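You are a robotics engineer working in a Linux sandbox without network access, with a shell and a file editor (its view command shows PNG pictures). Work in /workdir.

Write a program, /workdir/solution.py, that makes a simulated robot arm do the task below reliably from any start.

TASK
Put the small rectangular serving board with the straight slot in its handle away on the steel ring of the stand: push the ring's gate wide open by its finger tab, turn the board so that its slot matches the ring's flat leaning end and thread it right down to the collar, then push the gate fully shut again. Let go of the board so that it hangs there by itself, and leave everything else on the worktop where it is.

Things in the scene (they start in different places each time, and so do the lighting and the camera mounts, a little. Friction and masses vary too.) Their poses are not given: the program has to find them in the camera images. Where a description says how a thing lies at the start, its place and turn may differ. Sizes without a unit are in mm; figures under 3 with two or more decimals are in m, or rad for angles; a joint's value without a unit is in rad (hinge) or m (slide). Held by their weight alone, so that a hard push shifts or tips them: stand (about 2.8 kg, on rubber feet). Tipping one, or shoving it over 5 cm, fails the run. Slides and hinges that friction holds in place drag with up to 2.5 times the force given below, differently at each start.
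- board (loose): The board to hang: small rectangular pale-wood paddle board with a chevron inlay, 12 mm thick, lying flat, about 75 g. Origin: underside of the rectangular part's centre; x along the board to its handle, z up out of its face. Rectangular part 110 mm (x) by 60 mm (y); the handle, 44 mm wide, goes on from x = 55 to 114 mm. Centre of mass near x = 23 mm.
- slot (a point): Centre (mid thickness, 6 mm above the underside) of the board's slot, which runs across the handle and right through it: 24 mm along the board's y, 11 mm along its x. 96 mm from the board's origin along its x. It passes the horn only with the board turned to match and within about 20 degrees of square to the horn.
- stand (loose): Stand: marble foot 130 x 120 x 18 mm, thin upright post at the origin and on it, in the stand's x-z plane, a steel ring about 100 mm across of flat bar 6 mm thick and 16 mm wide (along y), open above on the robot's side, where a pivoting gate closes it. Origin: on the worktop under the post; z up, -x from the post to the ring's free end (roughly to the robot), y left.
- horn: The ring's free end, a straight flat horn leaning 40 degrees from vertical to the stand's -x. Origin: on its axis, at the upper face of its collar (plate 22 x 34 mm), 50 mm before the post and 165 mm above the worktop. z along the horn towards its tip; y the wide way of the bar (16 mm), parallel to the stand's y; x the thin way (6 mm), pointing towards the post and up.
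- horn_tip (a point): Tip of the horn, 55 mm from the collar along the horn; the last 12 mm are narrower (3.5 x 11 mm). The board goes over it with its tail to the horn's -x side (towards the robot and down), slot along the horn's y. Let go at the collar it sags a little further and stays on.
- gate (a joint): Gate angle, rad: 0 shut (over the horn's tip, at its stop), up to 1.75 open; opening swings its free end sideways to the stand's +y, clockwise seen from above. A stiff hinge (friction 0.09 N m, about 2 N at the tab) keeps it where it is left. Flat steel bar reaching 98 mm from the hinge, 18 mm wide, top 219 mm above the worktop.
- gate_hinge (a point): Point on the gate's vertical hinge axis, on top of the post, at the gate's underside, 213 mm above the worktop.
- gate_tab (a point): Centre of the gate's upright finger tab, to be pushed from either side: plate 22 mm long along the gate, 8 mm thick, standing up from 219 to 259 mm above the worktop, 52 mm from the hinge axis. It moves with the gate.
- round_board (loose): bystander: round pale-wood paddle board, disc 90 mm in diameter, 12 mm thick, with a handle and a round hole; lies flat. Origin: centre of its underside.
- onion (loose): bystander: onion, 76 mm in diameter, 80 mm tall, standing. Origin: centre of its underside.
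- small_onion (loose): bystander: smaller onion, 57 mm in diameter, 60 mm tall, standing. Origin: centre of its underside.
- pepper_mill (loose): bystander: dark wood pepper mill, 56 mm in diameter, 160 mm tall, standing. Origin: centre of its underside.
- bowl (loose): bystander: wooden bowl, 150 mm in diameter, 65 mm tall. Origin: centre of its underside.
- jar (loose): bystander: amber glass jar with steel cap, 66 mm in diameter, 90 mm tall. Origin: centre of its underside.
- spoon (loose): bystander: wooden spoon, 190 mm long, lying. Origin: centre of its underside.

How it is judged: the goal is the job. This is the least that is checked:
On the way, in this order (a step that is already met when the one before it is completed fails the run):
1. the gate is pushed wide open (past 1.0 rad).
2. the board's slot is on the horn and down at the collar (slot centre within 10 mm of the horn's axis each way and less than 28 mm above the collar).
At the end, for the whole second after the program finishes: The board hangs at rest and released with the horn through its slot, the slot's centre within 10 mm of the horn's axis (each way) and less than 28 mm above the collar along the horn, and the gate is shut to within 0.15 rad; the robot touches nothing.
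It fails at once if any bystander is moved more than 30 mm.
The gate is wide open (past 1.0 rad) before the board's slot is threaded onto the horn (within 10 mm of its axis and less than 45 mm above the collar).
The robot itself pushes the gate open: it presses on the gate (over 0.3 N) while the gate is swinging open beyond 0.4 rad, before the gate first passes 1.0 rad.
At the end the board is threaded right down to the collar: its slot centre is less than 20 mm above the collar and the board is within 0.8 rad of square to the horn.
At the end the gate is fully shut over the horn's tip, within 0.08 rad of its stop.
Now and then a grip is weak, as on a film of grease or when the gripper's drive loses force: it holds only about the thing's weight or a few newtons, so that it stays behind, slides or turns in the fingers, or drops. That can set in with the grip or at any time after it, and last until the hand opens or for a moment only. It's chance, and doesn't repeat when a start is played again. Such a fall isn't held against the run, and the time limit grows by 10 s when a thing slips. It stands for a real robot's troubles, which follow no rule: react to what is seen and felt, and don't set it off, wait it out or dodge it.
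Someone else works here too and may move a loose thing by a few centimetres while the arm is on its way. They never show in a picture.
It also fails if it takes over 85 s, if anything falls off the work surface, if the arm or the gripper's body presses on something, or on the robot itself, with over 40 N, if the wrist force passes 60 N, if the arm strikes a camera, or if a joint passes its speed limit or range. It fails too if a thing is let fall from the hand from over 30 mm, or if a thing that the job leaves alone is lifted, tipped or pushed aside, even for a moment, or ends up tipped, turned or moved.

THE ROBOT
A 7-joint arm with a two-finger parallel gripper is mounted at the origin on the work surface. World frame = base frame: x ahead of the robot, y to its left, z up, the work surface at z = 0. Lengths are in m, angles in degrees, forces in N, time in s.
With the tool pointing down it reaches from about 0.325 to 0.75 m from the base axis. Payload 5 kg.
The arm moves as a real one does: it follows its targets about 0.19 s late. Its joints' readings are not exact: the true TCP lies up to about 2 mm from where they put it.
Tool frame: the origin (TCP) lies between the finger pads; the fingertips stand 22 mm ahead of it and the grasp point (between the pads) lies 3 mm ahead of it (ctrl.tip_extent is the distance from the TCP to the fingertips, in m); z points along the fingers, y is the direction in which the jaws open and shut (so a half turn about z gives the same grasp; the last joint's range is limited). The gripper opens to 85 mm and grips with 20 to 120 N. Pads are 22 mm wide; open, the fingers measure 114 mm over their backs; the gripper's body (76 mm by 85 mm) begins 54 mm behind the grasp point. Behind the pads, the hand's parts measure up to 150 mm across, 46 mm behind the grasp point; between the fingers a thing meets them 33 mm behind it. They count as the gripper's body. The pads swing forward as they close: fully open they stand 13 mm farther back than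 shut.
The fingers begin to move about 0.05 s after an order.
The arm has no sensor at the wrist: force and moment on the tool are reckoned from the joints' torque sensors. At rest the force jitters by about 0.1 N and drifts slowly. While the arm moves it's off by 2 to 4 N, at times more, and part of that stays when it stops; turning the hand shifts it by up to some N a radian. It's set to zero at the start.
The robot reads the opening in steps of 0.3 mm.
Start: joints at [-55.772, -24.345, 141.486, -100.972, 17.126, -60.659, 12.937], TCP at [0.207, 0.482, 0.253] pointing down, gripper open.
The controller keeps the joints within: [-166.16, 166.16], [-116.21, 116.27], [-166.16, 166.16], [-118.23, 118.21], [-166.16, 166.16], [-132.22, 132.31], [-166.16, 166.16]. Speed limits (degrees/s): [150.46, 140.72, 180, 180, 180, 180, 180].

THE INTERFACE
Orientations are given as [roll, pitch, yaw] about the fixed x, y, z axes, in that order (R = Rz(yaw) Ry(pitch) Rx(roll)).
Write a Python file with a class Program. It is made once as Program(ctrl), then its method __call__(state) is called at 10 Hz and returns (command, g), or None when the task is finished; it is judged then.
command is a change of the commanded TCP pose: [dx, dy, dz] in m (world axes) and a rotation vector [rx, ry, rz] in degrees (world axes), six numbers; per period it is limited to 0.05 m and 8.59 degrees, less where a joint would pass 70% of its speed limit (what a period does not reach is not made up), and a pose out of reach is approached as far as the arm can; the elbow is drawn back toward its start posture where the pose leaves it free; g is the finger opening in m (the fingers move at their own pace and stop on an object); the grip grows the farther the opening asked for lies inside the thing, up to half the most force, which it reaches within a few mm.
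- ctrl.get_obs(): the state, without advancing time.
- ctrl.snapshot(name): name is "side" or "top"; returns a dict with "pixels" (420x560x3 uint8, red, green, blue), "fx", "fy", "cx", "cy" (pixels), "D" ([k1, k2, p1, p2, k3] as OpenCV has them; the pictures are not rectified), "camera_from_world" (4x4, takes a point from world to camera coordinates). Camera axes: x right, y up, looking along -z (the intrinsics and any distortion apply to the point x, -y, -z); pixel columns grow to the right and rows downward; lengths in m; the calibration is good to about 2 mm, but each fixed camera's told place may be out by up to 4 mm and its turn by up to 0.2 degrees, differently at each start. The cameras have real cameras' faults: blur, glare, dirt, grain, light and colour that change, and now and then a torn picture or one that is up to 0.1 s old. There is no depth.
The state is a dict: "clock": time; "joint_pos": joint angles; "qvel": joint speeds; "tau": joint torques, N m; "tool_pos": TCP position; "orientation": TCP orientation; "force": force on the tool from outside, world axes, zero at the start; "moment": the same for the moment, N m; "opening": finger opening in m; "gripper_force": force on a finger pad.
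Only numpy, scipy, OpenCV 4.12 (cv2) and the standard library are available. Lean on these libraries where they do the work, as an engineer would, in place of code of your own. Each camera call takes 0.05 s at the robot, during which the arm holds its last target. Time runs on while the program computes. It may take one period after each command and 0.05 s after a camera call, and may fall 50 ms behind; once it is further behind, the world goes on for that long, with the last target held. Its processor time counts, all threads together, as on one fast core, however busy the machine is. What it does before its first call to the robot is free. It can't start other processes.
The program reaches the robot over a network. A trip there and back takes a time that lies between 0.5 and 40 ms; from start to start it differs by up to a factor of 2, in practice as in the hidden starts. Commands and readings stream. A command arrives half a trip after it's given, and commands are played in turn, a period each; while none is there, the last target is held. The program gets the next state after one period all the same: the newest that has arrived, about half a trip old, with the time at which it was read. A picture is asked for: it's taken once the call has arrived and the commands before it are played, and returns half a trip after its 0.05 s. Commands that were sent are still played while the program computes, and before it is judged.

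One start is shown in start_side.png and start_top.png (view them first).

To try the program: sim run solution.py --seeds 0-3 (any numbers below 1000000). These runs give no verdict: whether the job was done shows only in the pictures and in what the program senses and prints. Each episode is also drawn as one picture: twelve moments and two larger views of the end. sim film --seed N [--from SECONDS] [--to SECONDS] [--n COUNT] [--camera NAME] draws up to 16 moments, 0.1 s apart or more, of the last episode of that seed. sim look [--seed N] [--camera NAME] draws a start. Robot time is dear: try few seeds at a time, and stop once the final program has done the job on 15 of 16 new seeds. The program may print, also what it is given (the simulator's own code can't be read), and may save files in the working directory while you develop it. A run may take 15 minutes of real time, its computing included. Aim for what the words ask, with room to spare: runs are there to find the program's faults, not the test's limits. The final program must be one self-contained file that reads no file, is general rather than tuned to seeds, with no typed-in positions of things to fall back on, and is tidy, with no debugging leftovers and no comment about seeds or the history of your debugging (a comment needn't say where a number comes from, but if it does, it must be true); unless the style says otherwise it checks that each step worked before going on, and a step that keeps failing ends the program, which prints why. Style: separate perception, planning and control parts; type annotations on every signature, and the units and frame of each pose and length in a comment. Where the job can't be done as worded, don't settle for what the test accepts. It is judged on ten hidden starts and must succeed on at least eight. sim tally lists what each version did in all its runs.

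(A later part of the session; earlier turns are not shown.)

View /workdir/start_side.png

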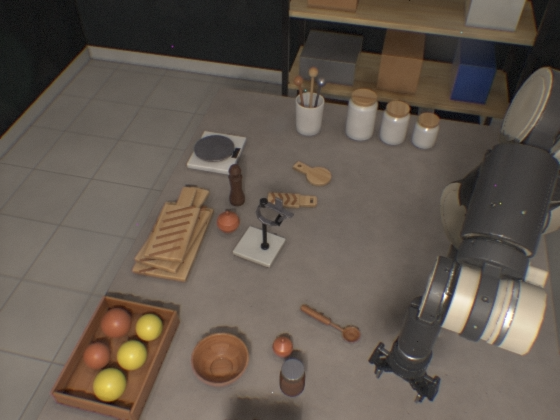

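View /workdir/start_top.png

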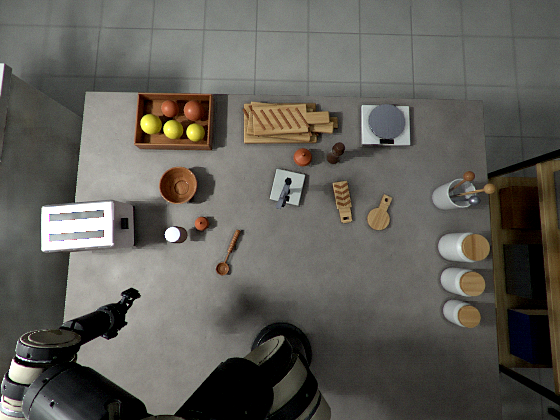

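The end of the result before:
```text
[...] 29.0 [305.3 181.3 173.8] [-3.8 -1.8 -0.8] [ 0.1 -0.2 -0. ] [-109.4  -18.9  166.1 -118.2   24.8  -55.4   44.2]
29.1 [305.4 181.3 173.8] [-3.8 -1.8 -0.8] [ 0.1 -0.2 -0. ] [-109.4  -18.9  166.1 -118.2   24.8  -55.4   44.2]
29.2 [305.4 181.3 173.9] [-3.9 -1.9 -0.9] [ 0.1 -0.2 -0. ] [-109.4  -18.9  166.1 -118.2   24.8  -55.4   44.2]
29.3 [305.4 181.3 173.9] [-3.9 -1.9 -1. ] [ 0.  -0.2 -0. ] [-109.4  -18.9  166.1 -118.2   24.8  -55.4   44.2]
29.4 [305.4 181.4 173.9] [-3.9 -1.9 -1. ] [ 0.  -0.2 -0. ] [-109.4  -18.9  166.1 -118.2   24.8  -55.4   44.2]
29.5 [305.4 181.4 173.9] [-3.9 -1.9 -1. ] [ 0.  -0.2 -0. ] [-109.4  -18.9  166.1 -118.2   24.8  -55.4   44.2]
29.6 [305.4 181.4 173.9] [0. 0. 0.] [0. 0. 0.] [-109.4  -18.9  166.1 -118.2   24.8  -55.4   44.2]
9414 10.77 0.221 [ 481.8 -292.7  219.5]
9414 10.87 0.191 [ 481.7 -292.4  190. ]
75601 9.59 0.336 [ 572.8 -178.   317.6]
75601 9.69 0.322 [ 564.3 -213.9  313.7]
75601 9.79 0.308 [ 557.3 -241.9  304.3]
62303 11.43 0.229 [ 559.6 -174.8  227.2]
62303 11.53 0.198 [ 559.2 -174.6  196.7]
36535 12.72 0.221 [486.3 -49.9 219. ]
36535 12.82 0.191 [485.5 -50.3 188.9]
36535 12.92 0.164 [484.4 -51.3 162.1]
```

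```bash
cd /workdir/dev; cat > man.py <<'E'
import sys,pickle;sys.path.insert(0,'/workdir')
from solution import *
np.set_printoptions(precision=1,suppress=True,linewidth=220)
def man(T):
    q0=settled_joints(T[None]);out=[]
    for sg in(1,-1):
        q=q0.copy();n0=None
        for k in range(70):
            _,J,_=forward(q);n=np.linalg.svd(J[0])[2][-1];n=n*(sg*np.sign(n[2]) if n0 is None else np.sign(n@n0));n0=n;q=q+.03*n
            for _ in range(2):
                F,J,_=forward(q);q=q+np.linalg.pinv(J[0])@pose_error(T,F[0])
            out.append(np.degrees(q[0]))
            if abs(q[0,2])>2.95:break
    o=np.array(out);o=o[np.argsort(o[:,2])];return np.degrees(q0[0]),np.interp([80,100,110,120,130,140,150,160,166],o[:,2],o[:,3])
if __name__=='__main__':
  g=HANGING_GRIPS[2]
  for x,y,a,t in((.5043,.17,-3.6,8),(.508,.007,-14,12),(.491,.192,3,9),(.49,0,15,12),(.49,.25,-15,6),(.5245,.162,-9,5)):
    S=pose(x,y,yaw=np.radians(a));print(x,y,a)
    for nm,B in(('show',shown(S,np.radians(t),.02)),('80',on_horn(S,.08,np.radians(t))),('60',on_horn(S,.06,np.radians(t))),('45',on_horn(S,.045,np.radians(t))),('0',on_horn(S,0,np.radians(t-5)))):print('  ',nm,*man(B@g.tool()))
  for k in('9414','75601','26892','10283'):
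    L=pickle.load(open(f'runs/{k}.pkl','rb'));i=L['thread'][0][0];print(k)
    for l in L['log'][i:i+40:5]:print(l[1]['joint_pos'])
E
OMP_NUM_THREADS=1 python3 man.py
```

```text
0.5043 0.17 -3.6
   show [ -93.3  -14.5  142.5 -114.3   25.   -67.7   40.4] [-106.4 -108.9 -111.  -113.  -114.2 -114.4 -113.7 -112.5 -111.6]
   80 [ -93.1  -19.3  145.8 -121.9   31.2  -56.7   36.1] [-114.9 -116.2 -117.8 -119.6 -121.1 -121.9 -121.8 -121.1 -120.3]
   60 [ -97.9  -23.4  148.8 -119.9   32.9  -55.5   32.9] [-113.5 -114.6 -116.  -117.5 -118.9 -119.7 -119.9 -119.3 -118.7]
   45 [-101.1  -26.2  150.8 -118.3   33.8  -54.8   31. ] [-112.5 -113.4 -114.7 -116.  -117.3 -118.1 -118.4 -117.9 -117.4]
   0 [-104.6  -31.8  154.5 -118.6   34.6  -45.5   28.7] [-113.1 -113.4 -114.5 -115.5 -116.7 -117.7 -118.4 -118.6 -118.5]
0.508 0.007 -14
   show [-111.   -12.5  141.8 -116.3   24.1  -72.    33.2] [-108.7 -111.1 -113.3 -115.3 -116.4 -116.4 -115.6 -114.2 -113.2]
   80 [-111.   -17.8  144.6 -124.4   30.5  -60.7   27.8] [-117.3 -118.6 -120.3 -122.2 -123.7 -124.4 -124.2 -123.2 -122.4]
   60 [-116.   -22.4  147.8 -122.1   32.3  -59.5   24.5] [-115.8 -116.9 -118.4 -119.9 -121.3 -122.1 -122.1 -121.4 -120.7]
   45 [-119.2  -25.4  150.  -120.5   33.2  -58.6   22.6] [-114.6 -115.5 -116.9 -118.3 -119.6 -120.4 -120.5 -119.9 -119.3]
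   0 [-123.   -30.9  153.9 -120.5   34.5  -49.2   20. ] [-115.  -115.3 -116.5 -117.6 -118.8 -119.8 -120.4 -120.4 -120.2]
0.491 0.192 3
   show [ -90.7  -14.   142.1 -115.    24.3  -69.1   36.5] [-107.  -109.6 -111.7 -113.7 -114.9 -115.1 -114.4 -113.1 -112.1]
   80 [ -90.5  -18.8  145.2 -122.8   30.5  -57.9   31.9] [-115.7 -117.  -118.7 -120.5 -122.1 -122.8 -122.7 -121.9 -121.1]
   60 [ -95.4  -23.2  148.3 -120.7   32.3  -56.8   28.7] [-114.2 -115.3 -116.8 -118.3 -119.7 -120.6 -120.7 -120.1 -119.4]
   45 [ -98.6  -26.   150.4 -119.1   33.2  -56.    26.8] [-113.1 -114.  -115.4 -116.8 -118.  -118.9 -119.1 -118.6 -118.1]
   0 [-102.2  -31.6  154.2 -119.2   34.2  -46.5   24.4] [-113.6 -114.  -115.  -116.2 -117.3 -118.4 -119.1 -119.2 -119.1]
0.49 0 15
   show [-109.7   -7.   139.7 -123.1   10.3  -73.4    9.5] [-114.1 -116.2 -119.3 -122.3 -123.5 -123.1 -122.  -120.4 -119.3]
   80 [-109.   -17.5  136.  -131.3   18.8  -59.6   -1.9] [-121.3 -123.  -125.4 -128.3 -130.7 -131.5 -131.2 -130.  -129.1]
   60 [-114.6  -22.2  141.4 -129.    21.3  -57.6   -4. ] [-119.8 -121.2 -123.2 -125.6 -127.8 -129.  -129.  -128.2 -127.4]
   45 [-117.7  -25.4  144.3 -127.3   22.7  -56.4   -5.3] [-118.6 -119.7 -121.6 -123.7 -125.7 -127.  -127.3 -126.7 -126.1]
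   0 [-122.4  -31.1  149.8 -126.6   26.8  -46.4   -8.3] [-118.8 -119.2 -120.5 -122.2 -124.  -125.6 -126.7 -126.8 -126.6]
0.49 0.25 -15
   show [ -88.2  -19.6  146.1 -107.6   29.4  -63.9   59. ] [-100.4 -102.8 -104.5 -106.1 -107.3 -107.7 -107.4 -106.4 -105.6]
   80 [ -87.8  -23.9  150.1 -113.8   34.6  -53.9   56.2] [-107.9 -109.1 -110.4 -111.8 -113.  -113.7 -113.8 -113.3 -112.8]
   60 [ -91.7  -26.9  152.3 -112.5   35.8  -52.9   53.5] [-107.2 -108.2 -109.4 -110.6 -111.6 -112.3 -112.5 -112.2 -111.7]
   45 [ -94.4  -29.   153.8 -111.5   36.4  -52.1   51.6] [-106.6 -107.4 -108.5 -109.6 -110.6 -111.3 -111.5 -111.3 -110.9]
   0 [ -96.9  -34.2  156.4 -112.4   35.4  -44.    50.4] [-107.7 -108.  -108.8 -109.7 -110.7 -111.5 -112.2 -112.4 -112.4]
0.5245 0.162 -9
   show [ -94.5  -16.   142.7 -113.1   24.8  -64.7   44.7] [-104.9 -107.5 -109.5 -111.5 -112.9 -113.2 -112.7 -111.6 -110.7]
   80 [ -94.3  -20.6  146.3 -120.5   30.9  -53.9   41. ] [-113.3 -114.6 -116.2 -117.9 -119.4 -120.3 -120.4 -119.8 -119.1]
   60 [ -98.9  -24.5  149.2 -118.5   32.5  -52.7   38. ] [-112.  -113.1 -114.5 -116.  -117.4 -118.3 -118.6 -118.1 -117.6]
   45 [-102.   -27.1  151.1 -117.1   33.3  -51.9   36.1] [-111.1 -111.9 -113.2 -114.5 -115.8 -116.7 -117.1 -116.8 -116.4]
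   0 [-105.4  -32.8  154.7 -117.4   33.8  -42.7   34.1] [-111.9 -112.1 -113.1 -114.2 -115.3 -116.4 -117.2 -117.6 -117.6]
9414
[-104.1  -21.3  125.  -114.1   30.5  -75.5   20.3]
[-104.   -22.   125.4 -115.8   31.5  -73.6   19.4]
[-103.8  -41.5  113.2 -118.1   47.4  -76.8   -3.1]
[-108.6  -67.4  100.9 -118.2   63.1  -89.6  -25.3]
[-109.7  -67.5  101.8 -117.5   64.4  -89.5  -26.1]
[-109.8  -67.5  101.8 -117.4   64.4  -89.5  -26.1]
[-110.1  -68.   102.4 -117.2   65.   -89.   -26.2]
[-110.8  -68.7  103.3 -116.9   66.1  -87.9  -26.5]
75601
[ -86.4  -54.7  100.2 -109.5   55.1  -89.5   -9.4]
[ -85.8  -55.2  101.  -111.2   56.1  -88.   -10.1]
[ -84.8  -57.6  103.2 -115.9   59.6  -84.4  -13.2]
[ -85.9  -62.1  104.3 -117.5   63.7  -83.9  -16.9]
[ -86.8  -62.5  105.2 -117.    64.3  -83.4  -17.1]
[ -86.8  -62.5  105.3 -117.    64.4  -83.4  -17.2]
[ -87.5  -63.1  106.1 -116.7   65.1  -82.6  -17.4]
[ -88.3  -63.8  107.1 -116.3   65.9  -81.7  -17.7]
26892
[ -85.1  -36.5  114.3 -112.1   45.   -72.3   17.2]
[ -85.   -37.2  115.3 -113.5   46.1  -70.6   16.4]
[ -85.4  -40.1  118.  -116.9   50.5  -66.6   13.1]
[ -88.1  -42.3  120.7 -116.8   52.7  -64.9   11.1]
[ -88.5  -42.6  121.1 -116.6   52.8  -64.7   11. ]
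[ -89.   -43.   121.6 -116.4   53.1  -64.3   10.7]
[ -90.5  -44.   123.1 -116.    53.8  -63.1   10. ]
[ -91.   -44.3  123.6 -115.9   54.   -62.6    9.8]
10283
[-108.4  -17.9  143.1 -113.7   21.2  -62.6   30.5]
[-108.4  -18.7  143.8 -115.1   22.   -60.6   30.1]
[-114.1  -19.8  154.6 -118.1   21.2  -54.6   33.5]
[-119.7  -22.   160.9 -117.3   20.3  -52.1   34.4]
[-120.3  -22.2  161.1 -117.    20.5  -51.9   34. ]
[-120.7  -22.9  161.1 -116.7   20.7  -51.5   33.5]
[-121.8  -24.9  161.4 -115.9   21.3  -50.5   32.2]
[-122.1  -25.5  161.5 -115.6   21.5  -50.2   31.8]
```

```bash
cd /workdir/dev; cat > csim.py <<'E'
import sys,pickle;sys.path.insert(0,'/workdir')
from solution import *
np.set_printoptions(precision=1,suppress=True,linewidth=220)
LIM=np.radians([166.16,116.2,166.16,118.2,166.16,132.2,166.16]);VM=np.radians([150.46,140.72,180,180,180,180,180])*.07
def cstep(q,T,gain=.052):
    """batched: q (n,7), T (n,4,4)"""
    q0=q.copy()
    for it in range(4):
        F,J,_=forward(q);e=pose_error(T,F);free=np.ones_like(q);fix=np.zeros_like(q)
        for _ in range(3):
            Jf=J*free[:,None];pull=(gain if it==0 else 0)*POSTURE_PULL*(POSTURE-q)*free
            r=e-(J@fix[...,None])[...,0]-(Jf@pull[...,None])[...,0]
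            d=pull+fix+(Jf.swapaxes(1,2)@np.linalg.solve(Jf@Jf.swapaxes(1,2)+1e-5*np.eye(6),r[...,None]))[...,0]
            over=(np.abs(q+d)>LIM+1e-9)&(free>0)
            if not over.any():break
            fix=np.where(over,np.clip(q+d,-LIM,LIM)-q,fix);free=free*~over
        q=np.clip(q+d/np.maximum(1,np.abs(d).max(1,keepdims=True)/.15),-LIM,LIM)
    d=q-q0;return q0+d/np.maximum(1,(np.abs(d)/VM).max(1,keepdims=True))
if __name__=='__main__':
  for k in('61557','9414','75601','10283'):
    L=pickle.load(open(f'runs/{k}.pkl','rb'))['log'];q=np.radians(L[0][1]['joint_pos'])[None];print(k)
    for i,l in enumerate(L[:-3]):
        q=cstep(q,l[3][None])
        if i%20==0 and 100<i<330:print(l[0],round(l[1]['clock'],1),np.degrees(q[0]),L[i+3][1]['joint_pos']-np.degrees(q[0]))
E
OMP_NUM_THREADS=1 python3 csim.py; sim tally
```

```text
61557
 14.4 [-134.9  -44.4  160.3 -110.4   28.2  -29.9   29.9] [ 0.3 -0.4 -0.7  0.2  1.  -0.3 -1. ]
hover_over_board 16.4 [-134.3  -44.2  159.4 -110.3   28.9  -30.6   29.2] [ 0.5 -0.1 -1.   0.1  0.7 -0.6 -0.7]
grasp 18.7 [-160.6  -76.4  166.2  -50.9   39.7  -99.3   24.5] [ 1.   0.  -2.5 -0.3  1.9 -0.3 -1.2]
 20.7 [-160.5  -75.5  166.1  -51.3   39.6  -99.8   24.7] [ 1.  -0.6 -2.9 -0.4  2.3 -0.6 -1.3]
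 22.7 [-106.4  -12.5  160.9 -112.4   21.   -67.1   48.2] [ 2.2 -0.1 -3.  -0.4  0.5 -0.  -0.9]
thread 25.5 [-109.4  -18.8  166.2 -118.2   24.7  -55.4   44.4] [-0.3 -0.4 -0.1  0.8  0.  -0.8 -0.2]
thread 27.5 [-109.4  -18.8  166.2 -118.2   24.7  -55.4   44.4] [ 0.  -0.1 -0.1  0.   0.1 -0.1 -0.1]
9414
grasp 14.2 [-166.2  -57.6  148.7  -93.8   42.1  -40.9   91.4] [ 1.  -1.1 -2.3  0.2  2.9 -1.1 -2.3]
 16.2 [-160.2  -37.9  166.2 -116.7   18.6  -27.5    9.4] [ 0.9 -0.3 -1.7  0.4  2.5 -0.2 -1.4]
hover_over_board 18.2 [-159.   -42.6  164.5 -116.3   26.   -24.6   -2.5] [ 1.2 -0.7 -2.3  0.4  3.1 -1.2 -3.2]
grasp 20.4 [-166.2  -77.9  154.5  -61.2   29.5  -97.5   -5.1] [ 0.8 -0.4 -2.1 -0.2  1.6 -0.2 -1.3]
 22.4 [-166.1  -77.4  154.3  -61.4   29.4  -97.8   -5.1] [ 1.1 -1.1 -3.2 -0.3  2.3 -0.6 -2. ]
 24.4 [-109.9  -14.3  138.1 -114.5   25.   -73.8   30.5] [  5.5  -7.4 -13.2   0.4   5.5  -1.9 -10.2]
thread 27.0 [-129.3  -18.5  166.2 -118.2   24.8  -60.9   35.7] [ 20.  -48.2 -64.8   0.5  39.3 -28.8 -61.7]
thread 29.0 [-130.4  -21.6  166.2 -118.2   25.3  -57.6   33.4] [ 19.4 -47.2 -62.7   1.4  40.9 -30.2 -59.9]
thread 31.0 [-130.4  -21.5  166.2 -118.2   25.2  -57.7   33.4] [ 19.2 -47.6 -63.    1.7  41.1 -30.5 -60.1]
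thread 33.0 [-130.6  -21.3  166.2 -118.2   25.   -57.9   33.4] [ 19.1 -48.2 -63.5   2.1  41.3 -30.9 -60.4]
thread 35.0 [-130.9  -24.7  166.2 -118.2   25.2  -53.    32. ] [ 18.8 -46.8 -61.8   2.4  44.6 -32.8 -59.5]
75601
grasp 13.9 [-166.2  -49.9  162.3  -93.5   21.3  -39.9 -134.7] [ 0.8 -0.5 -1.4  0.1  1.8 -0.3 -1.4]
 15.9 [-165.7  -52.6  161.1  -93.2   24.5  -38.3 -137.4] [ 0.5 -0.3 -1.   0.1  1.2 -0.4 -1. ]
set_down 17.9 [-166.2  -53.9  153.5  -96.8   35.8  -38.  -110.1] [ 1.7 -1.9 -3.9  0.5  5.3 -1.6 -4.6]
grasp 20.1 [-152.2  -48.2  141.9 -103.5   25.9  -39.8  -99. ] [ 2.  -3.9 -6.1  1.1  8.2 -1.8 -6.9]
grasp 22.1 [-131.5  -87.5  137.9 -107.4   15.8  -27.6  -64.8] [ 1.1 -3.8 -4.1  2.  10.7 -1.8 -9.7]
 24.1 [-111.1  -52.3  118.3 -113.4   16.2  -47.6  -55.7] [ -0.8  -7.7  -6.7   2.5  11.4  -2.4 -11.8]
 26.1 [ -82.3  -33.7  115.1 -112.6   40.7  -76.1   10.8] [ -4.  -21.  -14.8   3.1  14.4 -13.3 -20.1]
thread 28.6 [ -85.5  -51.9  113.1 -118.2   58.   -74.5   -8.2] [ -1.3 -10.6  -7.9   1.2   6.4  -8.9  -8.9]
thread 30.6 [ -87.7  -45.4  122.1 -118.2   53.4  -66.5   -1.1] [ -0.7 -18.5 -14.9   2.1  12.6 -15.1 -16.6]
thread 32.6 [ -87.6  -48.4  119.3 -117.7   55.7  -68.9   -4.2] [ -0.9 -16.  -12.6   1.7  10.5 -13.3 -13.9]
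thread 34.6 [ -87.5  -46.8  120.8 -117.7   54.5  -67.7   -2.3] [ -1.2 -17.8 -14.4   1.8  11.8 -14.8 -16. ]
10283
 14.1 [-160.6  -58.7  161.9  -72.6   24.8  -66.    15.5] [ 0.4 -0.2 -0.7 -0.8  0.8  0.5 -0.6]
set_down 16.1 [-156.8  -49.7  163.5 -101.9   30.7  -46.3   13.4] [ 0.7 -0.4 -1.3 -0.1  1.3 -0.3 -1.2]
grasp 18.4 [-165.   -59.7  164.   -78.    31.9  -84.5   13.6] [ 1.8  0.1 -3.1 -1.7  1.7  1.4 -1.6]
grasp 20.4 [-166.2  -74.4  160.5  -67.    38.4  -92.2    9.3] [ 0.8 -0.7 -2.  -0.1  1.6 -0.3 -1.3]
 22.4 [-113.7  -14.1  152.  -112.2   16.7  -64.8   37. ] [ 6.1 -1.4 -9.9  0.3  3.9 -1.2 -6.1]
thread 24.9 [-120.6  -19.3  163.3 -118.2   18.5  -52.6   37.4] [ 1.7 -0.4 -3.3  0.1  1.5 -0.4 -2.1]
thread 26.9 [-119.4  -26.3  157.4 -116.2   23.9  -50.2   28.9] [-2.7  0.9  4.1  0.5 -2.4 -0.1  3. ]
thread 28.9 [-117.   -27.5  154.  -116.9   26.5  -49.7   26.1] [-4.9  2.   7.6  0.8 -4.8  0.   5.8]
thread 30.9 [-116.6  -28.   151.8 -116.3   27.3  -50.8   24.1] [-6.   2.6  9.6  0.6 -5.9  0.4  7.3]
thread 33.0 [-119.2  -33.2  153.4 -113.7   29.4  -47.9   21.6] [-5.2  2.7  8.7  0.3 -6.6  0.7  7.5]
check_board 35.0 [-120.4  -34.1  153.  -111.2   28.9  -49.3   21.2] [-4.9  2.5  8.1  0.4 -6.3  0.5  7. ]
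version 1, dev/grab.py: 2 runs, on seeds 0-1; peak wrist force 0 N, highest fall 0 mm, largest shift of a thing to be left alone 0 mm
version 2, dev/grab.py: 12 runs, on seeds 0-11; peak wrist force 0 N, highest fall 0 mm, largest shift of a thing to be left alone 0 mm
version 3, dev/ex.py: 1 runs, on seeds 0; peak wrist force 40 N, highest fall 74 mm, largest shift of a thing to be left alone 0 mm
version 4, dev/ex2.py: 1 runs, on seeds 9; peak wrist force 1 N, highest fall 0 mm, largest shift of a thing to be left alone 0 mm
version 5, dev/dbg.py: 1 runs, on seeds 0; peak wrist force 43 N, highest fall 2 mm, largest shift of a thing to be left alone 0 mm
version 6, dev/dbg.py: 1 runs, on seeds 10; peak wrist force 13 N, highest fall 17 mm, largest shift of a thing to be left alone 0 mm
version 7, dev/dbg.py: 2 runs, on seeds 2-3; peak wrist force 22 N, highest fall 4 mm, largest shift of a thing to be left alone 0 mm
version 8, dev/dbg.py: 6 runs, on seeds 4-9; peak wrist force 25 N, highest fall 3 mm, largest shift of a thing to be left alone 0 mm
The program as it stands hasn't run.
```

```bash
cd /workdir/dev; sed -i 's/def cstep(q,T,gain=.052)/def cstep(q,T,gain=.052,mg=.15,kk=.0)/; s/pull=(gain if it==0 else 0)\*POSTURE_PULL\*(POSTURE-q)\*free/pull=(it==0)*(gain*POSTURE_PULL*(POSTURE-q)-kk*np.sign(q)*np.maximum(np.abs(q)-LIM+mg,0))*free/' csim.py; cat > cfit.py <<'E'
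from csim import *
G=np.array([(g,m,k) for g in(.045,.052,.06) for m in(.05,.1,.15,.2,.3) for k in(.05,.1,.2,.4,.8,1.5)]);E=0
for k in('61557','9414','75601','10283','26892'):
    L=pickle.load(open(f'runs/{k}.pkl','rb'))['log'];q=np.tile(np.radians(L[0][1]['joint_pos']),(len(G),1));e=[]
    for i,l in enumerate(L[:330][:-3]):
        q=cstep(q,np.tile(l[3],(len(G),1,1)),G[:,:1],G[:,1:2],G[:,2:]);e.append(np.abs(L[i+3][1]['joint_pos']-np.degrees(q)).max(1))
    E=E+np.mean(e,0)
for i in np.argsort(E)[:8]:print(G[i].tolist(),E[i]/5)
E
OMP_NUM_THREADS=1 python3 cfit.py
```

```text
[0.045, 0.05, 1.5] 4.8695523056827055
[0.045, 0.1, 0.4] 5.016293444285213
[0.045, 0.15, 0.4] 5.018011841013653
[0.052, 0.1, 0.8] 5.0889118465649545
[0.045, 0.2, 0.2] 5.333047999615828
[0.052, 0.15, 0.4] 5.382917986908704
[0.045, 0.1, 0.8] 5.393141866578882
[0.045, 0.1, 1.5] 5.548822308032373
```

```bash
cd /workdir/dev; cat > wind.py <<'E'
from csim import *
import multiprocessing as mp
stands=[pose(x,y,yaw=np.radians(a)) for x,y in((.48,0),(.48,.12),(.48,.25),(.52,0),(.52,.15),(.56,.03)) for a in(-18,0,18)]
plans=[plan_hang(s) for s in stands]
starts=[pose(.489,.009,yaw=-.42),pose(.416,-.19,yaw=-.2),pose(.5,-.29,yaw=1.4)]
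def ev(a):
    psi,db,up=a;trs=[];q=[]
    for S,p in zip(stands,plans):
      for B in starts:
        g=p.grip;T0=B@g.tool();show=shown(S,p.entry_tilt,p.look_shift)@g.tool()
        W=pose(z=up,yaw=db)@show;c=(W@pose(z=-WRIST_TO_TCP))[:3,3];W=pose(*c)@pose(yaw=psi)@pose(*-c)@W
        H=lambda h:on_horn(S,h,p.tilt(h))@g.tool()
        t=[T0]*5+trajectory([T0,pose(z=.2)@T0,W,show],[.3,.3,.2])+[show]*10+trajectory([show,H(.075),H(.063)],[.07,.04])+[H(.063)]*8
        trs.append(t);q.append(np.clip(settled_joints(T0[None])[0],-LIM,LIM))
    n=max(map(len,trs));trs=np.array([[t[0]]*(n-len(t))+t for t in trs]);q=np.array(q)
    for i in range(n):q=cstep(q,trs[:,i],.048,.1,.5)
    e=np.linalg.norm(pose_error(trs[:,-1],forward(q)[0])[:,:3],axis=1)
    return a,(e>.001).sum(),np.degrees(q[:,2]).reshape(-1,3).max(1).round(),np.degrees(q[:,1]).reshape(-1,3).min(1).round()
print([(round(np.degrees(p.entry_tilt)),float(p.look_shift)) for p in plans])
with mp.Pool(4) as P:
    for r in P.map(ev,[(psi,db,up) for psi in(0,.5,.9,1.3) for db in(0,.25) for up in(.03,.08)]):print(*r)
E
OMP_NUM_THREADS=1 python3 wind.py
```

```text
[(14, 0.05), (14, 0.06), (14, 0.07), (11, 0.04), (14, 0.04), (14, 0.05), (1, 0.01), (6, 0.02), (8, 0.02), (10, 0.03), (12, 0.03), (12, 0.03), (4, 0.02), (7, 0.02), (9, 0.02), (4, 0.01), (6, 0.02), (7, 0.01)]
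(0, 0, 0.03) 22 [166. 166. 166. 166. 166. 166. 152. 164. 166. 166. 166. 166. 166. 166. 166. 162. 166. 166.] [-90. -99. -97. -62. -69. -80. -30. -33. -45. -51. -55. -58. -32. -44. -46. -32. -38. -37.]
(0, 0, 0.08) 24 [166. 166. 166. 166. 166. 166. 153. 164. 166. 166. 166. 166. 166. 166. 166. 162. 166. 166.] [-90. -99. -97. -62. -69. -80. -30. -33. -45. -51. -55. -58. -32. -44. -46. -32. -38. -37.]
(0, 0.25, 0.03) 24 [166. 166. 166. 166. 166. 166. 152. 164. 166. 166. 166. 166. 166. 166. 166. 162. 166. 166.] [-90. -99. -97. -62. -69. -80. -30. -33. -45. -51. -55. -58. -32. -44. -46. -32. -38. -37.]
(0, 0.25, 0.08) 25 [166. 166. 166. 166. 166. 166. 152. 164. 166. 166. 166. 166. 166. 166. 166. 162. 166. 166.] [-90. -99. -97. -62. -69. -80. -29. -33. -45. -51. -55. -58. -32. -44. -46. -32. -38. -37.]
(0.5, 0, 0.03) 26 [166. 166. 166. 166. 166. 166. 154. 164. 166. 166. 166. 166. 166. 166. 166. 162. 166. 166.] [-90. -99. -97. -62. -69. -80. -31. -33. -45. -51. -55. -58. -32. -44. -46. -32. -38. -37.]
(0.5, 0, 0.08) 26 [166. 166. 166. 166. 166. 166. 155. 164. 166. 166. 166. 166. 166. 166. 166. 162. 166. 166.] [-90. -99. -97. -62. -69. -80. -31. -33. -45. -51. -55. -58. -32. -44. -46. -32. -38. -37.]
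(0.5, 0.25, 0.03) 26 [166. 166. 166. 166. 166. 166. 152. 164. 166. 166. 166. 166. 166. 166. 166. 162. 166. 166.] [-90. -99. -97. -62. -69. -80. -30. -33. -45. -51. -55. -58. -32. -44. -46. -32. -38. -37.]
(0.5, 0.25, 0.08) 26 [166. 166. 166. 166. 166. 166. 153. 164. 166. 166. 166. 166. 166. 166. 166. 162. 166. 166.] [-90. -99. -97. -62. -69. -80. -30. -33. -45. -51. -55. -58. -32. -44. -46. -32. -38. -37.]
(0.9, 0, 0.03) 26 [166. 166. 166. 166. 166. 166. 153. 164. 166. 166. 166. 166. 166. 166. 166. 162. 166. 166.] [-90. -99. -97. -62. -69. -80. -31. -33. -45. -51. -55. -58. -32. -44. -46. -32. -38. -37.]
(0.9, 0, 0.08) 26 [166. 166. 166. 166. 166. 166. 154. 164. 166. 166. 166. 166. 166. 166. 166. 162. 166. 166.] [-90. -99. -97. -62. -69. -80. -31. -33. -45. -51. -55. -58. -32. -44. -46. -32. -38. -37.]
(0.9, 0.25, 0.03) 26 [166. 166. 166. 166. 166. 166. 151. 164. 166. 166. 166. 166. 166. 166. 166. 162. 166. 166.] [-90. -99. -97. -62. -69. -80. -30. -33. -45. -51. -55. -58. -32. -44. -46. -32. -38. -37.]
(0.9, 0.25, 0.08) 26 [166. 166. 166. 166. 166. 166. 152. 164. 166. 166. 166. 166. 166. 166. 166. 162. 166. 166.] [-90. -99. -97. -62. -69. -80. -30. -33. -45. -51. -55. -58. -32. -44. -46. -32. -38. -37.]
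(1.3, 0, 0.03) 26 [166. 166. 166. 166. 166. 166. 152. 164. 166. 166. 166. 166. 166. 166. 166. 162. 166. 166.] [-90. -99. -97. -62. -69. -80. -31. -33. -45. -51. -55. -58. -32. -44. -46. -32. -38. -37.]
(1.3, 0, 0.08) 26 [166. 166. 166. 166. 166. 166. 153. 164. 166. 166. 166. 166. 166. 166. 166. 162. 166. 166.] [-90. -99. -97. -62. -69. -80. -31. -33. -45. -51. -55. -58. -32. -44. -46. -32. -38. -37.]
(1.3, 0.25, 0.03) 26 [166. 166. 166. 166. 166. 166. 150. 164. 166. 166. 166. 166. 166. 166. 166. 162. 166. 166.] [-90. -99. -97. -62. -69. -80. -30. -33. -45. -51. -55. -58. -32. -44. -46. -32. -38. -37.]
(1.3, 0.25, 0.08) 26 [166. 166. 166. 166. 166. 166. 151. 164. 166. 166. 166. 166. 166. 166. 166. 162. 166. 166.] [-90. -99. -97. -62. -69. -80. -31. -33. -45. -51. -55. -58. -32. -44. -46. -32. -38. -37.]
```

```bash
cd /workdir && wc -l solution.py && sed -n 1,520p solution.py
```

```bash
cd /workdir && sed -n 520,1100p solution.py
```

```bash
cd /workdir && cat dev/csim.py dev/wind.py dev/hook.py dev/go dev/off.py; sim tally
```

```text
1274 solution.py
"""Hang the slotted serving board on the stand's ring and shut the gate over it.

Conventions: lengths in m and angles in rad unless a comment says otherwise (shapes
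are written in mm). A pose is a 4x4 matrix, given in the world frame unless a comment
names another. Object frames are those of the task description.

The arm cannot fold tightly enough to hold its hand square to the horn, so the board is
carried by its tail with the hand leaning over its handle. Where that grasp is out of
reach or obstructed, the board is first laid down somewhere better.
"""
from __future__ import annotations

from dataclasses import dataclass
from typing import Any, Callable, Generator, Sequence

import cv2
import numpy as np
from scipy import ndimage
from scipy.spatial.transform import Rotation

Array = np.ndarray
Outline = Sequence[tuple[float, float]]  # counter-clockwise corners, mm
Steps = Generator[Array, None, Any]  # yields one command per control period


class TaskError(Exception):
    """A step failed for good; the message says why."""


class BoardLost(Exception):
    """The board has left the fingers."""


# ----------------------------------------------------------------------------- geometry

def pose(x: float = 0, y: float = 0, z: float = 0, pitch: float = 0, yaw: float = 0) -> Array:
    """Translation (m) and rotation Rz(yaw) Ry(pitch), in the parent frame."""
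    cp, sp, cy, sy = np.cos(pitch), np.sin(pitch), np.cos(yaw), np.sin(yaw)
    return np.array([[cy * cp, -sy, cy * sp, x], [sy * cp, cy, sy * sp, y], [-sp, 0, cp, z], [0, 0, 0, 1]])


def transform(frame: Array, points: Array) -> Array:
    """Points (..., 3) of `frame`, expressed in its parent."""
    return points @ frame[:3, :3].T + frame[:3, 3]


def yaw_of(frame: Array) -> float:
    """Heading of the frame's x axis."""
    return float(np.arctan2(frame[1, 0], frame[0, 0]))


def wrap(angle: Any) -> Any:
    return (angle + np.pi) % (2 * np.pi) - np.pi


def pose_error(target: Array, actual: Array) -> Array:
    """Translation (m) and rotation vector (rad) from `actual` to `target`, world axes."""
    turn = Rotation.from_matrix(target[..., :3, :3] @ np.swapaxes(actual[..., :3, :3], -1, -2))
    return np.concatenate([target[..., :3, 3] - actual[..., :3, 3], turn.as_rotvec()], -1)


def rectangle(x0: float, x1: float, half_width: float) -> Outline:
    return [(x0, -half_width), (x1, -half_width), (x1, half_width), (x0, half_width)]


def disc(radius: float, x: float = 0) -> Outline:
    return [(x + radius * np.cos(a), radius * np.sin(a)) for a in np.arange(12) * np.pi / 6]


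def corners(outline: Outline, z: float) -> Array:
    """An outline (mm) at height z (mm) as 3D points in m."""
    return np.column_stack([outline, np.full(len(outline), z)]) / 1000


inv = np.linalg.inv
POINT_DOWN = np.diag([1.0, -1.0, -1.0, 1.0])  # tool frame in a frame whose z points up

HORN = pose(-0.050, 0, 0.165, pitch=np.radians(-40))  # in the stand frame
HORN_LENGTH = 0.055  # collar to tip, along the horn's z
HORN_SHOULDER = 0.043  # where the narrow tip begins, along the horn's z
TAB_RADIUS = 0.063  # hinge axis to the tab's outer edge
TAB_HALF_THICKNESS = 0.004
GATE_TOP = 0.219  # above the worktop

SLOT = pose(0.096, 0, 0.006)  # in the board frame
BOARD_WIDTH = 0.060
BOARD_THICKNESS = 0.012
BOARD_END = 0.114  # handle's end, along the board's x
BOARD_CENTRE = 0.023  # centre of mass, along the board's x
BOARD_OUTLINE = [(-55, -30), (55, -30), (55, -22), (109, -22), (114, -15),
                 (114, 15), (109, 22), (55, 22), (55, 30), (-55, 30)]
SLOT_OUTLINE = rectangle(90.5, 101.5, 12)
CHEVRONS = [[(x - 12, -27), (x - 2, -27), (x + 11, -1), (x + 11, 1), (x - 2, 27), (x - 12, 27), (x + 1, 0)]
            for x in (-37, -13, 11, 35)]
ROUND_BOARD_OUTLINES = [disc(46), rectangle(0, 104, 15)]

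PAD_HALF_WIDTH = 0.011
TIP_AHEAD_ON_BOARD = 0.0174  # TCP to the fingertips with the jaws at the board's width
TIP_AHEAD_ON_TAB = 0.0205  # the same with the jaws at GATE_GAP


def on_horn(stand: Array, height: float, tilt: float, offset: Sequence[float] = (0, 0)) -> Array:
    """Board pose with its underside `height` above the collar, lying `tilt` flatter than square.

    `offset` (m) moves the slot along the horn's x and y.
    """
    return stand @ HORN @ pose(*offset, height + SLOT[2, 3], pitch=tilt) @ inv(SLOT)


# --------------------------------------------------------------------------- perception

class View:
    """A camera's picture (median of a few, which drops torn ones) and its projection."""

    def __init__(self, shots: list[dict], blur: float, bias: Array) -> None:
        """`blur` in pixels; `bias` (m, world) is added to the camera's told place."""
        self.image = np.median([s["pixels"] for s in shots], axis=0).astype(np.float32)
        self.camera = shots[-1]
        self.blur = blur
        self.from_world = self.camera["camera_from_world"] @ pose(*-bias)
        self.eye = inv(self.from_world)[:3, 3]

    def project(self, points: Array) -> Array:
        """World points (..., 3) to pixels (..., 2)."""
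        c = self.camera
        p = transform(self.from_world, points)
        x, y = -p[..., 0] / p[..., 2], p[..., 1] / p[..., 2]
        k1, k2, p1, p2, k3 = c["D"]
        r2 = x * x + y * y
        radial = 1 + r2 * (k1 + r2 * (k2 + r2 * k3))
        return np.stack([c["fx"] * (x * radial + 2 * p1 * x * y + p2 * (r2 + 2 * x * x)) + c["cx"],
                         c["fy"] * (y * radial + p1 * (r2 + 2 * y * y) + 2 * p2 * x * y) + c["cy"]], -1)

    def sample(self, channel: Array, points: Array) -> Array:
        """Values of a picture-sized array at a grid of world points (rows, columns, 3)."""
        return cv2.remap(channel, self.project(points).astype(np.float32), None, cv2.INTER_LINEAR,
                         borderMode=cv2.BORDER_REPLICATE)

    def brightness(self) -> Array:
        return np.log(self.image.min(axis=2) + 10)

    def warmth(self) -> Array:
        """How much redder than the worktop each pixel is: about 0 on it, over 0.2 on wood."""
        ratio = np.log((self.image[..., 0] + 10) / (self.image[..., 2] + 10))
        return ratio - np.median(self.sample(ratio, plane_grid(REACH_CENTRE, REACH_SPAN, 0, 0.02)))

    def silhouette(self, *parts: Part) -> Array:
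        """Mask of the pixels that meshes at the given poses cover, with a pixel to spare."""
        mask = np.zeros(self.image.shape[:2], np.uint8)
        for mesh, frame in parts:
            mesh.draw(mask, self.project(transform(frame, mesh.points)))
        return cv2.dilate(mask, np.ones((3, 3), np.uint8)) > 0


class Mesh:
    """Flat faces in drawing order; faces with the same name share one colour."""

    def __init__(self) -> None:
        self.points = np.zeros((0, 3))  # m, object frame
        self.faces: list[tuple[slice, int]] = []
        self.names = ["background"]

    def add_face(self, name: str, points: Array) -> None:
        if name not in self.names:
            self.names.append(name)
        first = len(self.points)
        self.faces.append((slice(first, first + len(points)), self.names.index(name)))
        self.points = np.vstack([self.points, points])

    def add_prism(self, name: str, outline: Outline, z0: float, z1: float,
                  frame: Array = np.eye(4), smooth: bool = False) -> None:
        """`outline` drawn out from z0 to z1 (mm) in `frame`, a pose in the object frame."""
        low, high = transform(frame, corners(outline, z0)), transform(frame, corners(outline, z1))
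        for i in range(len(low)):
            self.add_face(f"{name} side {0 if smooth else i}", np.array([low[i - 1], low[i], high[i], high[i - 1]]))
        self.add_face(f"{name} bottom", low[::-1])
        self.add_face(f"{name} top", high)

    def draw(self, canvas: Array, pixels: Array) -> None:
        """Paint the colour index of each face that is turned to the camera."""
        fixed = np.round(pixels * 16).astype(np.int32)
        for span, label in self.faces:
            if cv2.contourArea(fixed[span], oriented=True) < 0:
                cv2.fillPoly(canvas, [fixed[span]], label, shift=4)


Part = tuple[Mesh, Array]  # a mesh and its pose


def round_board_mesh() -> Mesh:
    """The other board, with a margin."""
    mesh = Mesh()
    mesh.add_prism("wood", disc(58), 0, 12)
    mesh.add_prism("wood", rectangle(0, 118, 28), 0, 12)
    return mesh


def board_mesh() -> Mesh:
    mesh = Mesh()
    mesh.add_prism("wood", BOARD_OUTLINE, 0, 12)
    mesh.add_face("slot", corners(SLOT_OUTLINE, 12))
    for chevron in CHEVRONS:
        mesh.add_face("inlay", corners(chevron, 12))
    return mesh


def stand_mesh(gate_angle: float) -> Mesh:
    """The stand; sizes that the task does not give were measured in the pictures."""
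    mesh = Mesh()
    mesh.add_prism("foot", rectangle(-44.5, 84, 59), 2, 18)
    mesh.add_prism("flange", disc(14.4), 18, 25.5, smooth=True)
    mesh.add_prism("post", disc(6.2), 25.5, 138, smooth=True)
    ring = np.array([(-48, 162.5), (-41, 148.5), (-26, 141.5), (2, 141.5),
                     (18, 155), (20.5, 174), (14, 196), (2.5, 208)])  # (x, z) of the bar's bends, mm
    for i in np.argsort(ring[1:, 1] + ring[:-1, 1]):
        run = ring[i + 1] - ring[i]
        mesh.add_prism(f"ring {i}", rectangle(-3, 3, 8), -1, np.linalg.norm(run) + 1,
                       pose(ring[i, 0] / 1000, 0, ring[i, 1] / 1000, pitch=np.arctan2(*run)))
    mesh.add_prism("collar", rectangle(-10, 10, 16), -4.5, 0, HORN, smooth=True)
    mesh.add_prism("horn", rectangle(-3, 3, 8), 0, 43, HORN)
    mesh.add_prism("horn", rectangle(-1.75, 1.75, 5.5), 43, 55, HORN)
    mesh.add_prism("boss", disc(8.4), 206, 213, smooth=True)
    mesh.add_prism("gate", rectangle(-98, 0, 9), 213, 219, pose(yaw=-gate_angle))
    mesh.add_prism("cap", disc(11), 215, 226, smooth=True)
    mesh.add_prism("tab", rectangle(-63, -41, 4), 219, 259, pose(yaw=-gate_angle))
    return mesh


def hand_mesh() -> Mesh:
    """A generous envelope of the hand and wrist in the tool frame, to mask what they hide."""
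    mesh = Mesh()
    for side in (-1, 1):
        mesh.add_prism("finger", rectangle(-13, 13, 11), -30, 19, pose(y=side * 0.040))
    mesh.add_prism("links", rectangle(-20, 20, 68), -85, -22)
    mesh.add_prism("body", disc(44), -290, -50)
    mesh.add_prism("wrist", disc(110), -420, -280)
    return mesh


REACH_CENTRE = np.array([0.55, 0.0])  # middle of the part of the worktop that is searched, m, world
REACH_SPAN = np.array([0.35, 0.52])  # its half size, m
GRID = 0.004  # cell of the coarse searches, m
TEMPLATE_CELLS = 27  # half size of their templates


def plane_grid(centre: Array, span: Array, z: float, cell: float) -> Array:
    """World points (rows along y, columns along x, 3) within `span` of `centre` at height z."""
    x, y = np.meshgrid(*(np.arange(c - s, c + s, cell) for c, s in zip(centre, span)))
    return np.stack([x, y, np.full_like(x, z)], -1)


def template(outlines: Sequence[Outline], frame: Array) -> Array:
    """Filled outlines on the coarse grid; `frame` is their pose about the template's middle."""
    fine, size = 4, 2 * TEMPLATE_CELLS + 1
    canvas = np.zeros((size * fine, size * fine), np.float32)
    for outline in outlines:
        cells = transform(frame, corners(outline, 0))[:, :2] / GRID + TEMPLATE_CELLS
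        cv2.fillPoly(canvas, [np.round(((cells + 0.5) * fine - 0.5) * 16).astype(np.int32)], 1.0, shift=4)
    return cv2.GaussianBlur(cv2.resize(canvas, (size, size), interpolation=cv2.INTER_AREA), (0, 0), 0.7)


def search_plane(view: View, channels: Sequence[Array], z: float, templates: dict[float, Sequence[Array]],
                 centre: Array, span: Array) -> tuple[Array, float]:
    """Best match of a flat thing at height z, given a template per yaw and channel.

    Returns its pose on the worktop and its mean correlation.
    """
    grid = plane_grid(centre, span + TEMPLATE_CELLS * GRID, z, GRID)
    pictures = [view.sample(channel.astype(np.float32), grid) for channel in channels]
    matches = []
    for yaw, patterns in templates.items():
        scores = np.mean([cv2.matchTemplate(*pair, cv2.TM_CCOEFF_NORMED) for pair in zip(pictures, patterns)], axis=0)
        _, score, _, (column, row) = cv2.minMaxLoc(scores)
        matches.append((score, *grid[row + TEMPLATE_CELLS, column + TEMPLATE_CELLS, :2], yaw))
    score, x, y, yaw = max(matches)
    return pose(x, y, yaw=yaw), score


def detail(channel: Array) -> Array:
    """What is left of a picture without its features wider than the inlay's stripes."""
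    return channel - cv2.GaussianBlur(channel, (0, 0), 2)


class Patch:
    """Part of a picture, explained as a mesh with one free colour per face on a smooth background."""

    FINE = 5  # supersampling

    def __init__(self, view: View, mesh: Mesh, frame: Array, hidden: Array) -> None:
        self.view, self.mesh = view, mesh
        pixels = view.project(transform(frame, mesh.points))
        size = view.image.shape[1::-1]
        self.corner = np.clip(pixels.min(0) - 8, 0, size).astype(int)
        far = np.clip(pixels.max(0) + 9, 0, size).astype(int)
        if np.any(far - self.corner < 8):
            raise TaskError("the work is outside the camera's picture")
        window = np.s_[self.corner[1]:far[1], self.corner[0]:far[0]]
        self.image, self.visible = view.image[window], ~hidden[window]
        rows, columns = self.visible.shape
        self.bins = (np.add.outer(np.arange(rows * self.FINE) // self.FINE * columns,
                                  np.arange(columns * self.FINE) // self.FINE) * len(mesh.names))
        self.fit_colours(frame)

    def coverage(self, frame: Array) -> Array:
        """Share of each pixel that each colour covers: (rows, columns, colours)."""
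        labels = np.zeros(self.bins.shape, np.uint8)
        pixels = self.view.project(transform(frame, self.mesh.points)) - self.corner
        self.mesh.draw(labels, (pixels + 0.5) * self.FINE - 0.5)
        shape = (*self.visible.shape, len(self.mesh.names))
        counts = np.bincount((self.bins + labels).ravel(), minlength=int(np.prod(shape)))
        return counts.reshape(shape).astype(np.float32) / self.FINE ** 2

    def fit_colours(self, frame: Array) -> None:
        """Estimate the background, the faces' colours and robust pixel weights at this pose."""
        cover = self.coverage(frame)
        body = cover[..., 0] < 0.9
        outside = (~ndimage.binary_dilation(body) & self.visible).astype(np.float32)[..., None]
        known = np.dstack([self.image * outside, outside])
        spread = cv2.GaussianBlur(known, (0, 0), 1.5) + 1e-3 * cv2.GaussianBlur(known, (0, 0), 6)
        self.background = spread[..., :3] / (spread[..., 3:] + 1e-12)
        self.used = ndimage.binary_dilation(body, iterations=2) & self.visible
        if self.used.sum() < 30:
            self.used = ndimage.binary_dilation(body, iterations=2)
        cover = cv2.GaussianBlur(cover, (0, 0), self.view.blur)
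        design = cover[self.used][:, 1:]
        seen = (self.image - cover[..., :1] * self.background)[self.used]
        mean = self.image[self.used].mean(0)
        weight = np.ones((len(seen), 1), np.float32)
        for _ in range(3):
            weighted = (design * weight).T
            colours = np.linalg.solve(weighted @ design + 0.02 * np.eye(design.shape[1]),
                                      weighted @ seen + 0.02 * mean).clip(0, 270)
            misfit = np.linalg.norm(seen - design @ colours, axis=1, keepdims=True)
            weight = 1 / (1 + (misfit / max(3 * np.median(misfit), 10)) ** 2)
        self.root_weight = np.sqrt(weight)
        self.palette = np.zeros((len(colours) + 1, 4), np.float32)  # red, green, blue, share of background
        self.palette[0, 3], self.palette[1:, :3] = 1, colours

    def render(self, frame: Array) -> Array:
        drawn = cv2.GaussianBlur(self.coverage(frame) @ self.palette, (0, 0), self.view.blur)
        return drawn[..., :3] + drawn[..., 3:] * self.background

    def residual(self, frame: Array) -> Array:
        return ((self.render(frame) - self.image)[self.used] * self.root_weight).ravel()


def refine(view: View, mesh: Mesh, place: Callable[[Array], Array], steps: Sequence[float], hidden: Array) -> Array:
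    """Parameters near zero at which the mesh at place(parameters) best explains the picture."""
    x = np.zeros(len(steps))
    patch = Patch(view, mesh, place(x), hidden)
    for _ in range(10):
        slopes = np.column_stack([(patch.residual(place(x + d)) - patch.residual(place(x - d))) / 2
                                  for d in np.diag(steps)])
        change = np.linalg.lstsq(slopes, -patch.residual(place(x)), rcond=None)[0]
        x += np.clip(1.3 * change, -3, 3) * steps
        if np.abs(change).max() < 0.06:
            break
        patch.fit_colours(place(x))
    return x


def refine_on_worktop(view: View, mesh: Mesh, rough: Array, hidden: Array) -> Array:
    def place(x: Array) -> Array:
        return rough @ pose(x[0], x[1], yaw=x[2])
    return place(refine(view, mesh, place, (0.001, 0.001, 0.012), hidden))


class Obstacles:
    """Distance to the wooden and brown things that both cameras see (their visual hull)."""

    CELL = 0.01  # m
    HEIGHT = 0.3  # of the mapped space, m
    TALLEST = 0.165  # of the bystanders, m

    def __init__(self, top: View, side: View, board: Part, stand: Part, flat: Part | None) -> None:
        floor = plane_grid(REACH_CENTRE, REACH_SPAN, self.CELL, self.CELL)
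        self.origin = floor[0, 0]  # world position of the first cell
        layers = floor + np.arange(0, self.HEIGHT, self.CELL)[:, None, None, None] * [0, 0, 1]
        seen = []
        for view, behind_known_things in ((top, 0), (side, 1)):
            warm = np.where(view.silhouette(board, stand), behind_known_things, view.warmth()).astype(np.float32)
            seen.append(view.sample(cv2.GaussianBlur(warm, (0, 0), 1.0), layers.reshape(-1, *floor.shape[1:])) > 0.1)
        from_top, from_side = np.reshape(seen, (2, *layers.shape[:3]))
        full = ndimage.binary_closing(np.pad(from_top & from_side, 2, "edge"))[2:-2, 2:-2, 2:-2]
        full = np.logical_and.accumulate(full)
        full[int(self.TALLEST / self.CELL):] = False
        if flat is not None:  # the hull would stand a wedge on it
            full[1:] &= top.sample(top.silhouette(flat).astype(np.uint8), floor) == 0
        self.field = ndimage.distance_transform_edt(~full) * self.CELL  # m

    def distance(self, points: Array) -> Array:
        """Distance (m) of world points (..., 3) from the nearest bystander."""
        cells = np.moveaxis((points - self.origin)[..., ::-1], -1, 0) / self.CELL
        within = ndimage.map_coordinates(self.field, cells, order=1, mode="nearest")
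        return np.hypot(within, np.maximum(points[..., 2] - self.HEIGHT, 0)) - self.CELL / 2


class Perception:
    """Finds the stand and the board. Once the arm is at work only the side camera sees past it."""

    SURE_SCORE = 0.58  # correlation above which a thing counts as found
    FAINT_SCORE = 0.4  # the same for a thing that is half hidden or badly lit
    GRIP_SAG = 0.003  # how far a held board's slot usually sinks along its normal, m
    NEARBY = np.array([0.07, 0.07])  # how far a thing is sought from where it was, m
    TEMPLATE_ORIGIN = 0.030  # middle of the board's templates along its x

    def __init__(self, ctrl: Any) -> None:
        self.ctrl = ctrl
        self.side_bias = np.zeros(3)  # correction of the side camera's place, m, world
        self.board, self.hand = board_mesh(), hand_mesh()
        self.board_templates = {}
        for yaw in np.radians(np.arange(-180, 180, 5)):
            body, slot, inlay = (template(group, pose(yaw=yaw) @ pose(-self.TEMPLATE_ORIGIN))
                                 for group in ([BOARD_OUTLINE], [SLOT_OUTLINE], CHEVRONS))
            self.board_templates[yaw] = (body + 0.5 * (inlay - slot), detail(-inlay - slot))
        self.round_templates = {yaw: [template(ROUND_BOARD_OUTLINES, pose(yaw=yaw) @ pose(-self.TEMPLATE_ORIGIN))]
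                                for yaw in np.radians(np.arange(-180, 180, 12))}

    def look(self, camera: str = "side") -> View:
        shots = [self.ctrl.snapshot(camera) for _ in range(3)]
        return View(shots, 0.8, self.side_bias) if camera == "side" else View(shots, 0.55, np.zeros(3))

    def survey(self, gate_angle: float) -> tuple[Array, Array, Obstacles]:
        """With the arm out of the way: the stand's and board's poses, and the bystanders."""
        self.side_bias = np.zeros(3)
        views = top, side = self.look("top"), self.look("side")
        stand = self.find_stand(side, gate_angle, None, [])
        if stand is None:
            raise TaskError("the stand is not to be seen")
        stand_part = stand_mesh(gate_angle), stand
        rough, _ = max((self.search_board(view, None, view.silhouette(stand_part)) for view in views),
                       key=lambda match: match[1])
        sightings = [self.find_board(view, rough, [stand_part]) for view in views]
        found = [board for board, score in sightings if score > self.FAINT_SCORE]
        if not found:
            raise TaskError("the board is not to be seen lying on the worktop")
        board, disagreement = found[0], (found[0] - found[-1])[:3, 3]
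        if np.linalg.norm(disagreement) > 0.018:
            board, disagreement = max(sightings, key=lambda match: match[1])[0], np.zeros(3)
        obstacles = Obstacles(top, side, (self.board, board), stand_part, self.find_round_board(views, board))
        self.side_bias = 0.6 * disagreement  # the top camera is the more accurate on the worktop
        return pose(*self.side_bias) @ stand, pose(*-0.4 * disagreement) @ board, obstacles

    def find_stand(self, view: View, gate_angle: float, near: Array | None,
                   occluders: list[Part]) -> Array | None:
        """The stand's pose, sought by its white foot and dark post."""
        centre, span = (REACH_CENTRE, REACH_SPAN) if near is None else (near[:2, 3], self.NEARBY)
        yaws = np.radians(np.arange(-44, 45, 4)) if near is None else yaw_of(near) + np.radians(np.arange(-20, 21, 4))
        away = centre - view.eye[:2]
        post = template([rectangle(0, 95, 6), disc(15)], pose(yaw=np.arctan2(away[1], away[0])))
        templates = {yaw: [template([rectangle(-45, 85, 60)], pose(yaw=yaw)) * (1 - post) - post] for yaw in yaws}
        rough, score = search_plane(view, [view.brightness()], 0.018, templates, centre, span)
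        if score < self.FAINT_SCORE:
            return None
        return refine_on_worktop(view, stand_mesh(gate_angle), rough, view.silhouette(*occluders))

    def find_board(self, view: View, near: Array | None, occluders: list[Part]) -> tuple[Array, float]:
        """The pose of the board lying on the worktop, and its correlation with the picture."""
        hidden = view.silhouette(*occluders)
        rough, score = self.search_board(view, near, hidden)
        return refine_on_worktop(view, self.board, rough, hidden), score

    def search_board(self, view: View, near: Array | None, hidden: Array) -> tuple[Array, float]:
        """The rough pose at which the worktop looks most like the board, and the correlation there."""
        centre, span, templates = REACH_CENTRE, REACH_SPAN, self.board_templates
        if near is not None:
            centre, span = (near @ pose(self.TEMPLATE_ORIGIN))[:2, 3], self.NEARBY
            templates = {yaw: t for yaw, t in templates.items() if abs(wrap(yaw - yaw_of(near))) < 0.8}
        channels = [self.woodiness(view, hidden), np.clip(detail(view.brightness()), -0.2, 0.2) * ~hidden]
        rough, score = search_plane(view, channels, BOARD_THICKNESS, templates, centre, span)
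        return rough @ pose(-self.TEMPLATE_ORIGIN), score

    def find_round_board(self, views: Sequence[View], board: Array) -> Part | None:
        """The one bystander that the hand may pass closely over."""
        for view in views:
            wood = np.clip(view.warmth(), 0, 0.4) * ~view.silhouette((self.board, board))
            rough, score = search_plane(view, [wood], BOARD_THICKNESS, self.round_templates, REACH_CENTRE, REACH_SPAN)
            if score > 0.85:
                return round_board_mesh(), rough @ pose(-self.TEMPLATE_ORIGIN)
        return None

    @staticmethod
    def woodiness(view: View, hidden: Array) -> Array:
        """Warmth, with hidden pixels filled in from their surroundings."""
        warm = (np.clip(view.warmth(), 0, 0.8) * ~hidden).astype(np.float32)
        seen = cv2.GaussianBlur((~hidden).astype(np.float32), (0, 0), 3)
        return np.where(hidden, cv2.GaussianBlur(warm, (0, 0), 3) / (seen + 0.05), warm)

    def find_raised_board(self, view: View, pivot: Array, board: Array, pitches: Array,
                          occluders: list[Part], reach: int = 7) -> tuple[Array, float] | None:
        """How a board off the worktop differs from pose `board`, if it can turn about `pivot`'s y.

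        Returns its shift square to the line of sight (m, world) and its pitch about the pivot,
        or None if it is not within `reach` pixels.
        """
        hidden = view.silhouette(*occluders)
        in_pivot = inv(pivot) @ board
        sight = transform(board, SLOT[:3, 3]) - view.eye
        across = np.linalg.svd(sight[None])[2][1:]  # two unit vectors square to the line of sight
        to_pixels = (view.project(view.eye + sight + 0.01 * across) - view.project(view.eye + sight)).T / 0.01
        warm = self.woodiness(view, hidden)
        shades = np.array([0.0] + [{"inlay": 1.5, "slot": 0.5}.get(n, 1.0) for n in self.board.names[1:]], np.float32)
        matches = []
        for pitch in pitches:
            frame = pivot @ pose(pitch=pitch) @ in_pivot
            patch = Patch(view, self.board, frame, hidden)
            pattern = cv2.GaussianBlur(patch.coverage(frame) @ shades, (0, 0), view.blur)
            rows, columns = pattern.shape
            around = cv2.getRectSubPix(warm, (columns + 2 * reach, rows + 2 * reach),
                                       tuple(patch.corner + (np.array([columns, rows]) - 1) / 2))
            mask = (ndimage.binary_dilation(pattern > 0.5, iterations=4) & patch.visible).astype(np.float32)
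            scores = np.nan_to_num(cv2.matchTemplate(around, pattern, cv2.TM_CCOEFF_NORMED, mask=mask), posinf=0)
            _, score, _, offset = cv2.minMaxLoc(scores)
            matches.append((score, *np.linalg.solve(to_pixels, np.subtract(offset, reach)), pitch))
        score, *rough = max(matches)
        if score < self.SURE_SCORE:
            return None

        def place(x: Array) -> Array:
            return pose(*(rough + x)[:2] @ across) @ pivot @ pose(pitch=rough[2] + x[2]) @ in_pivot
```

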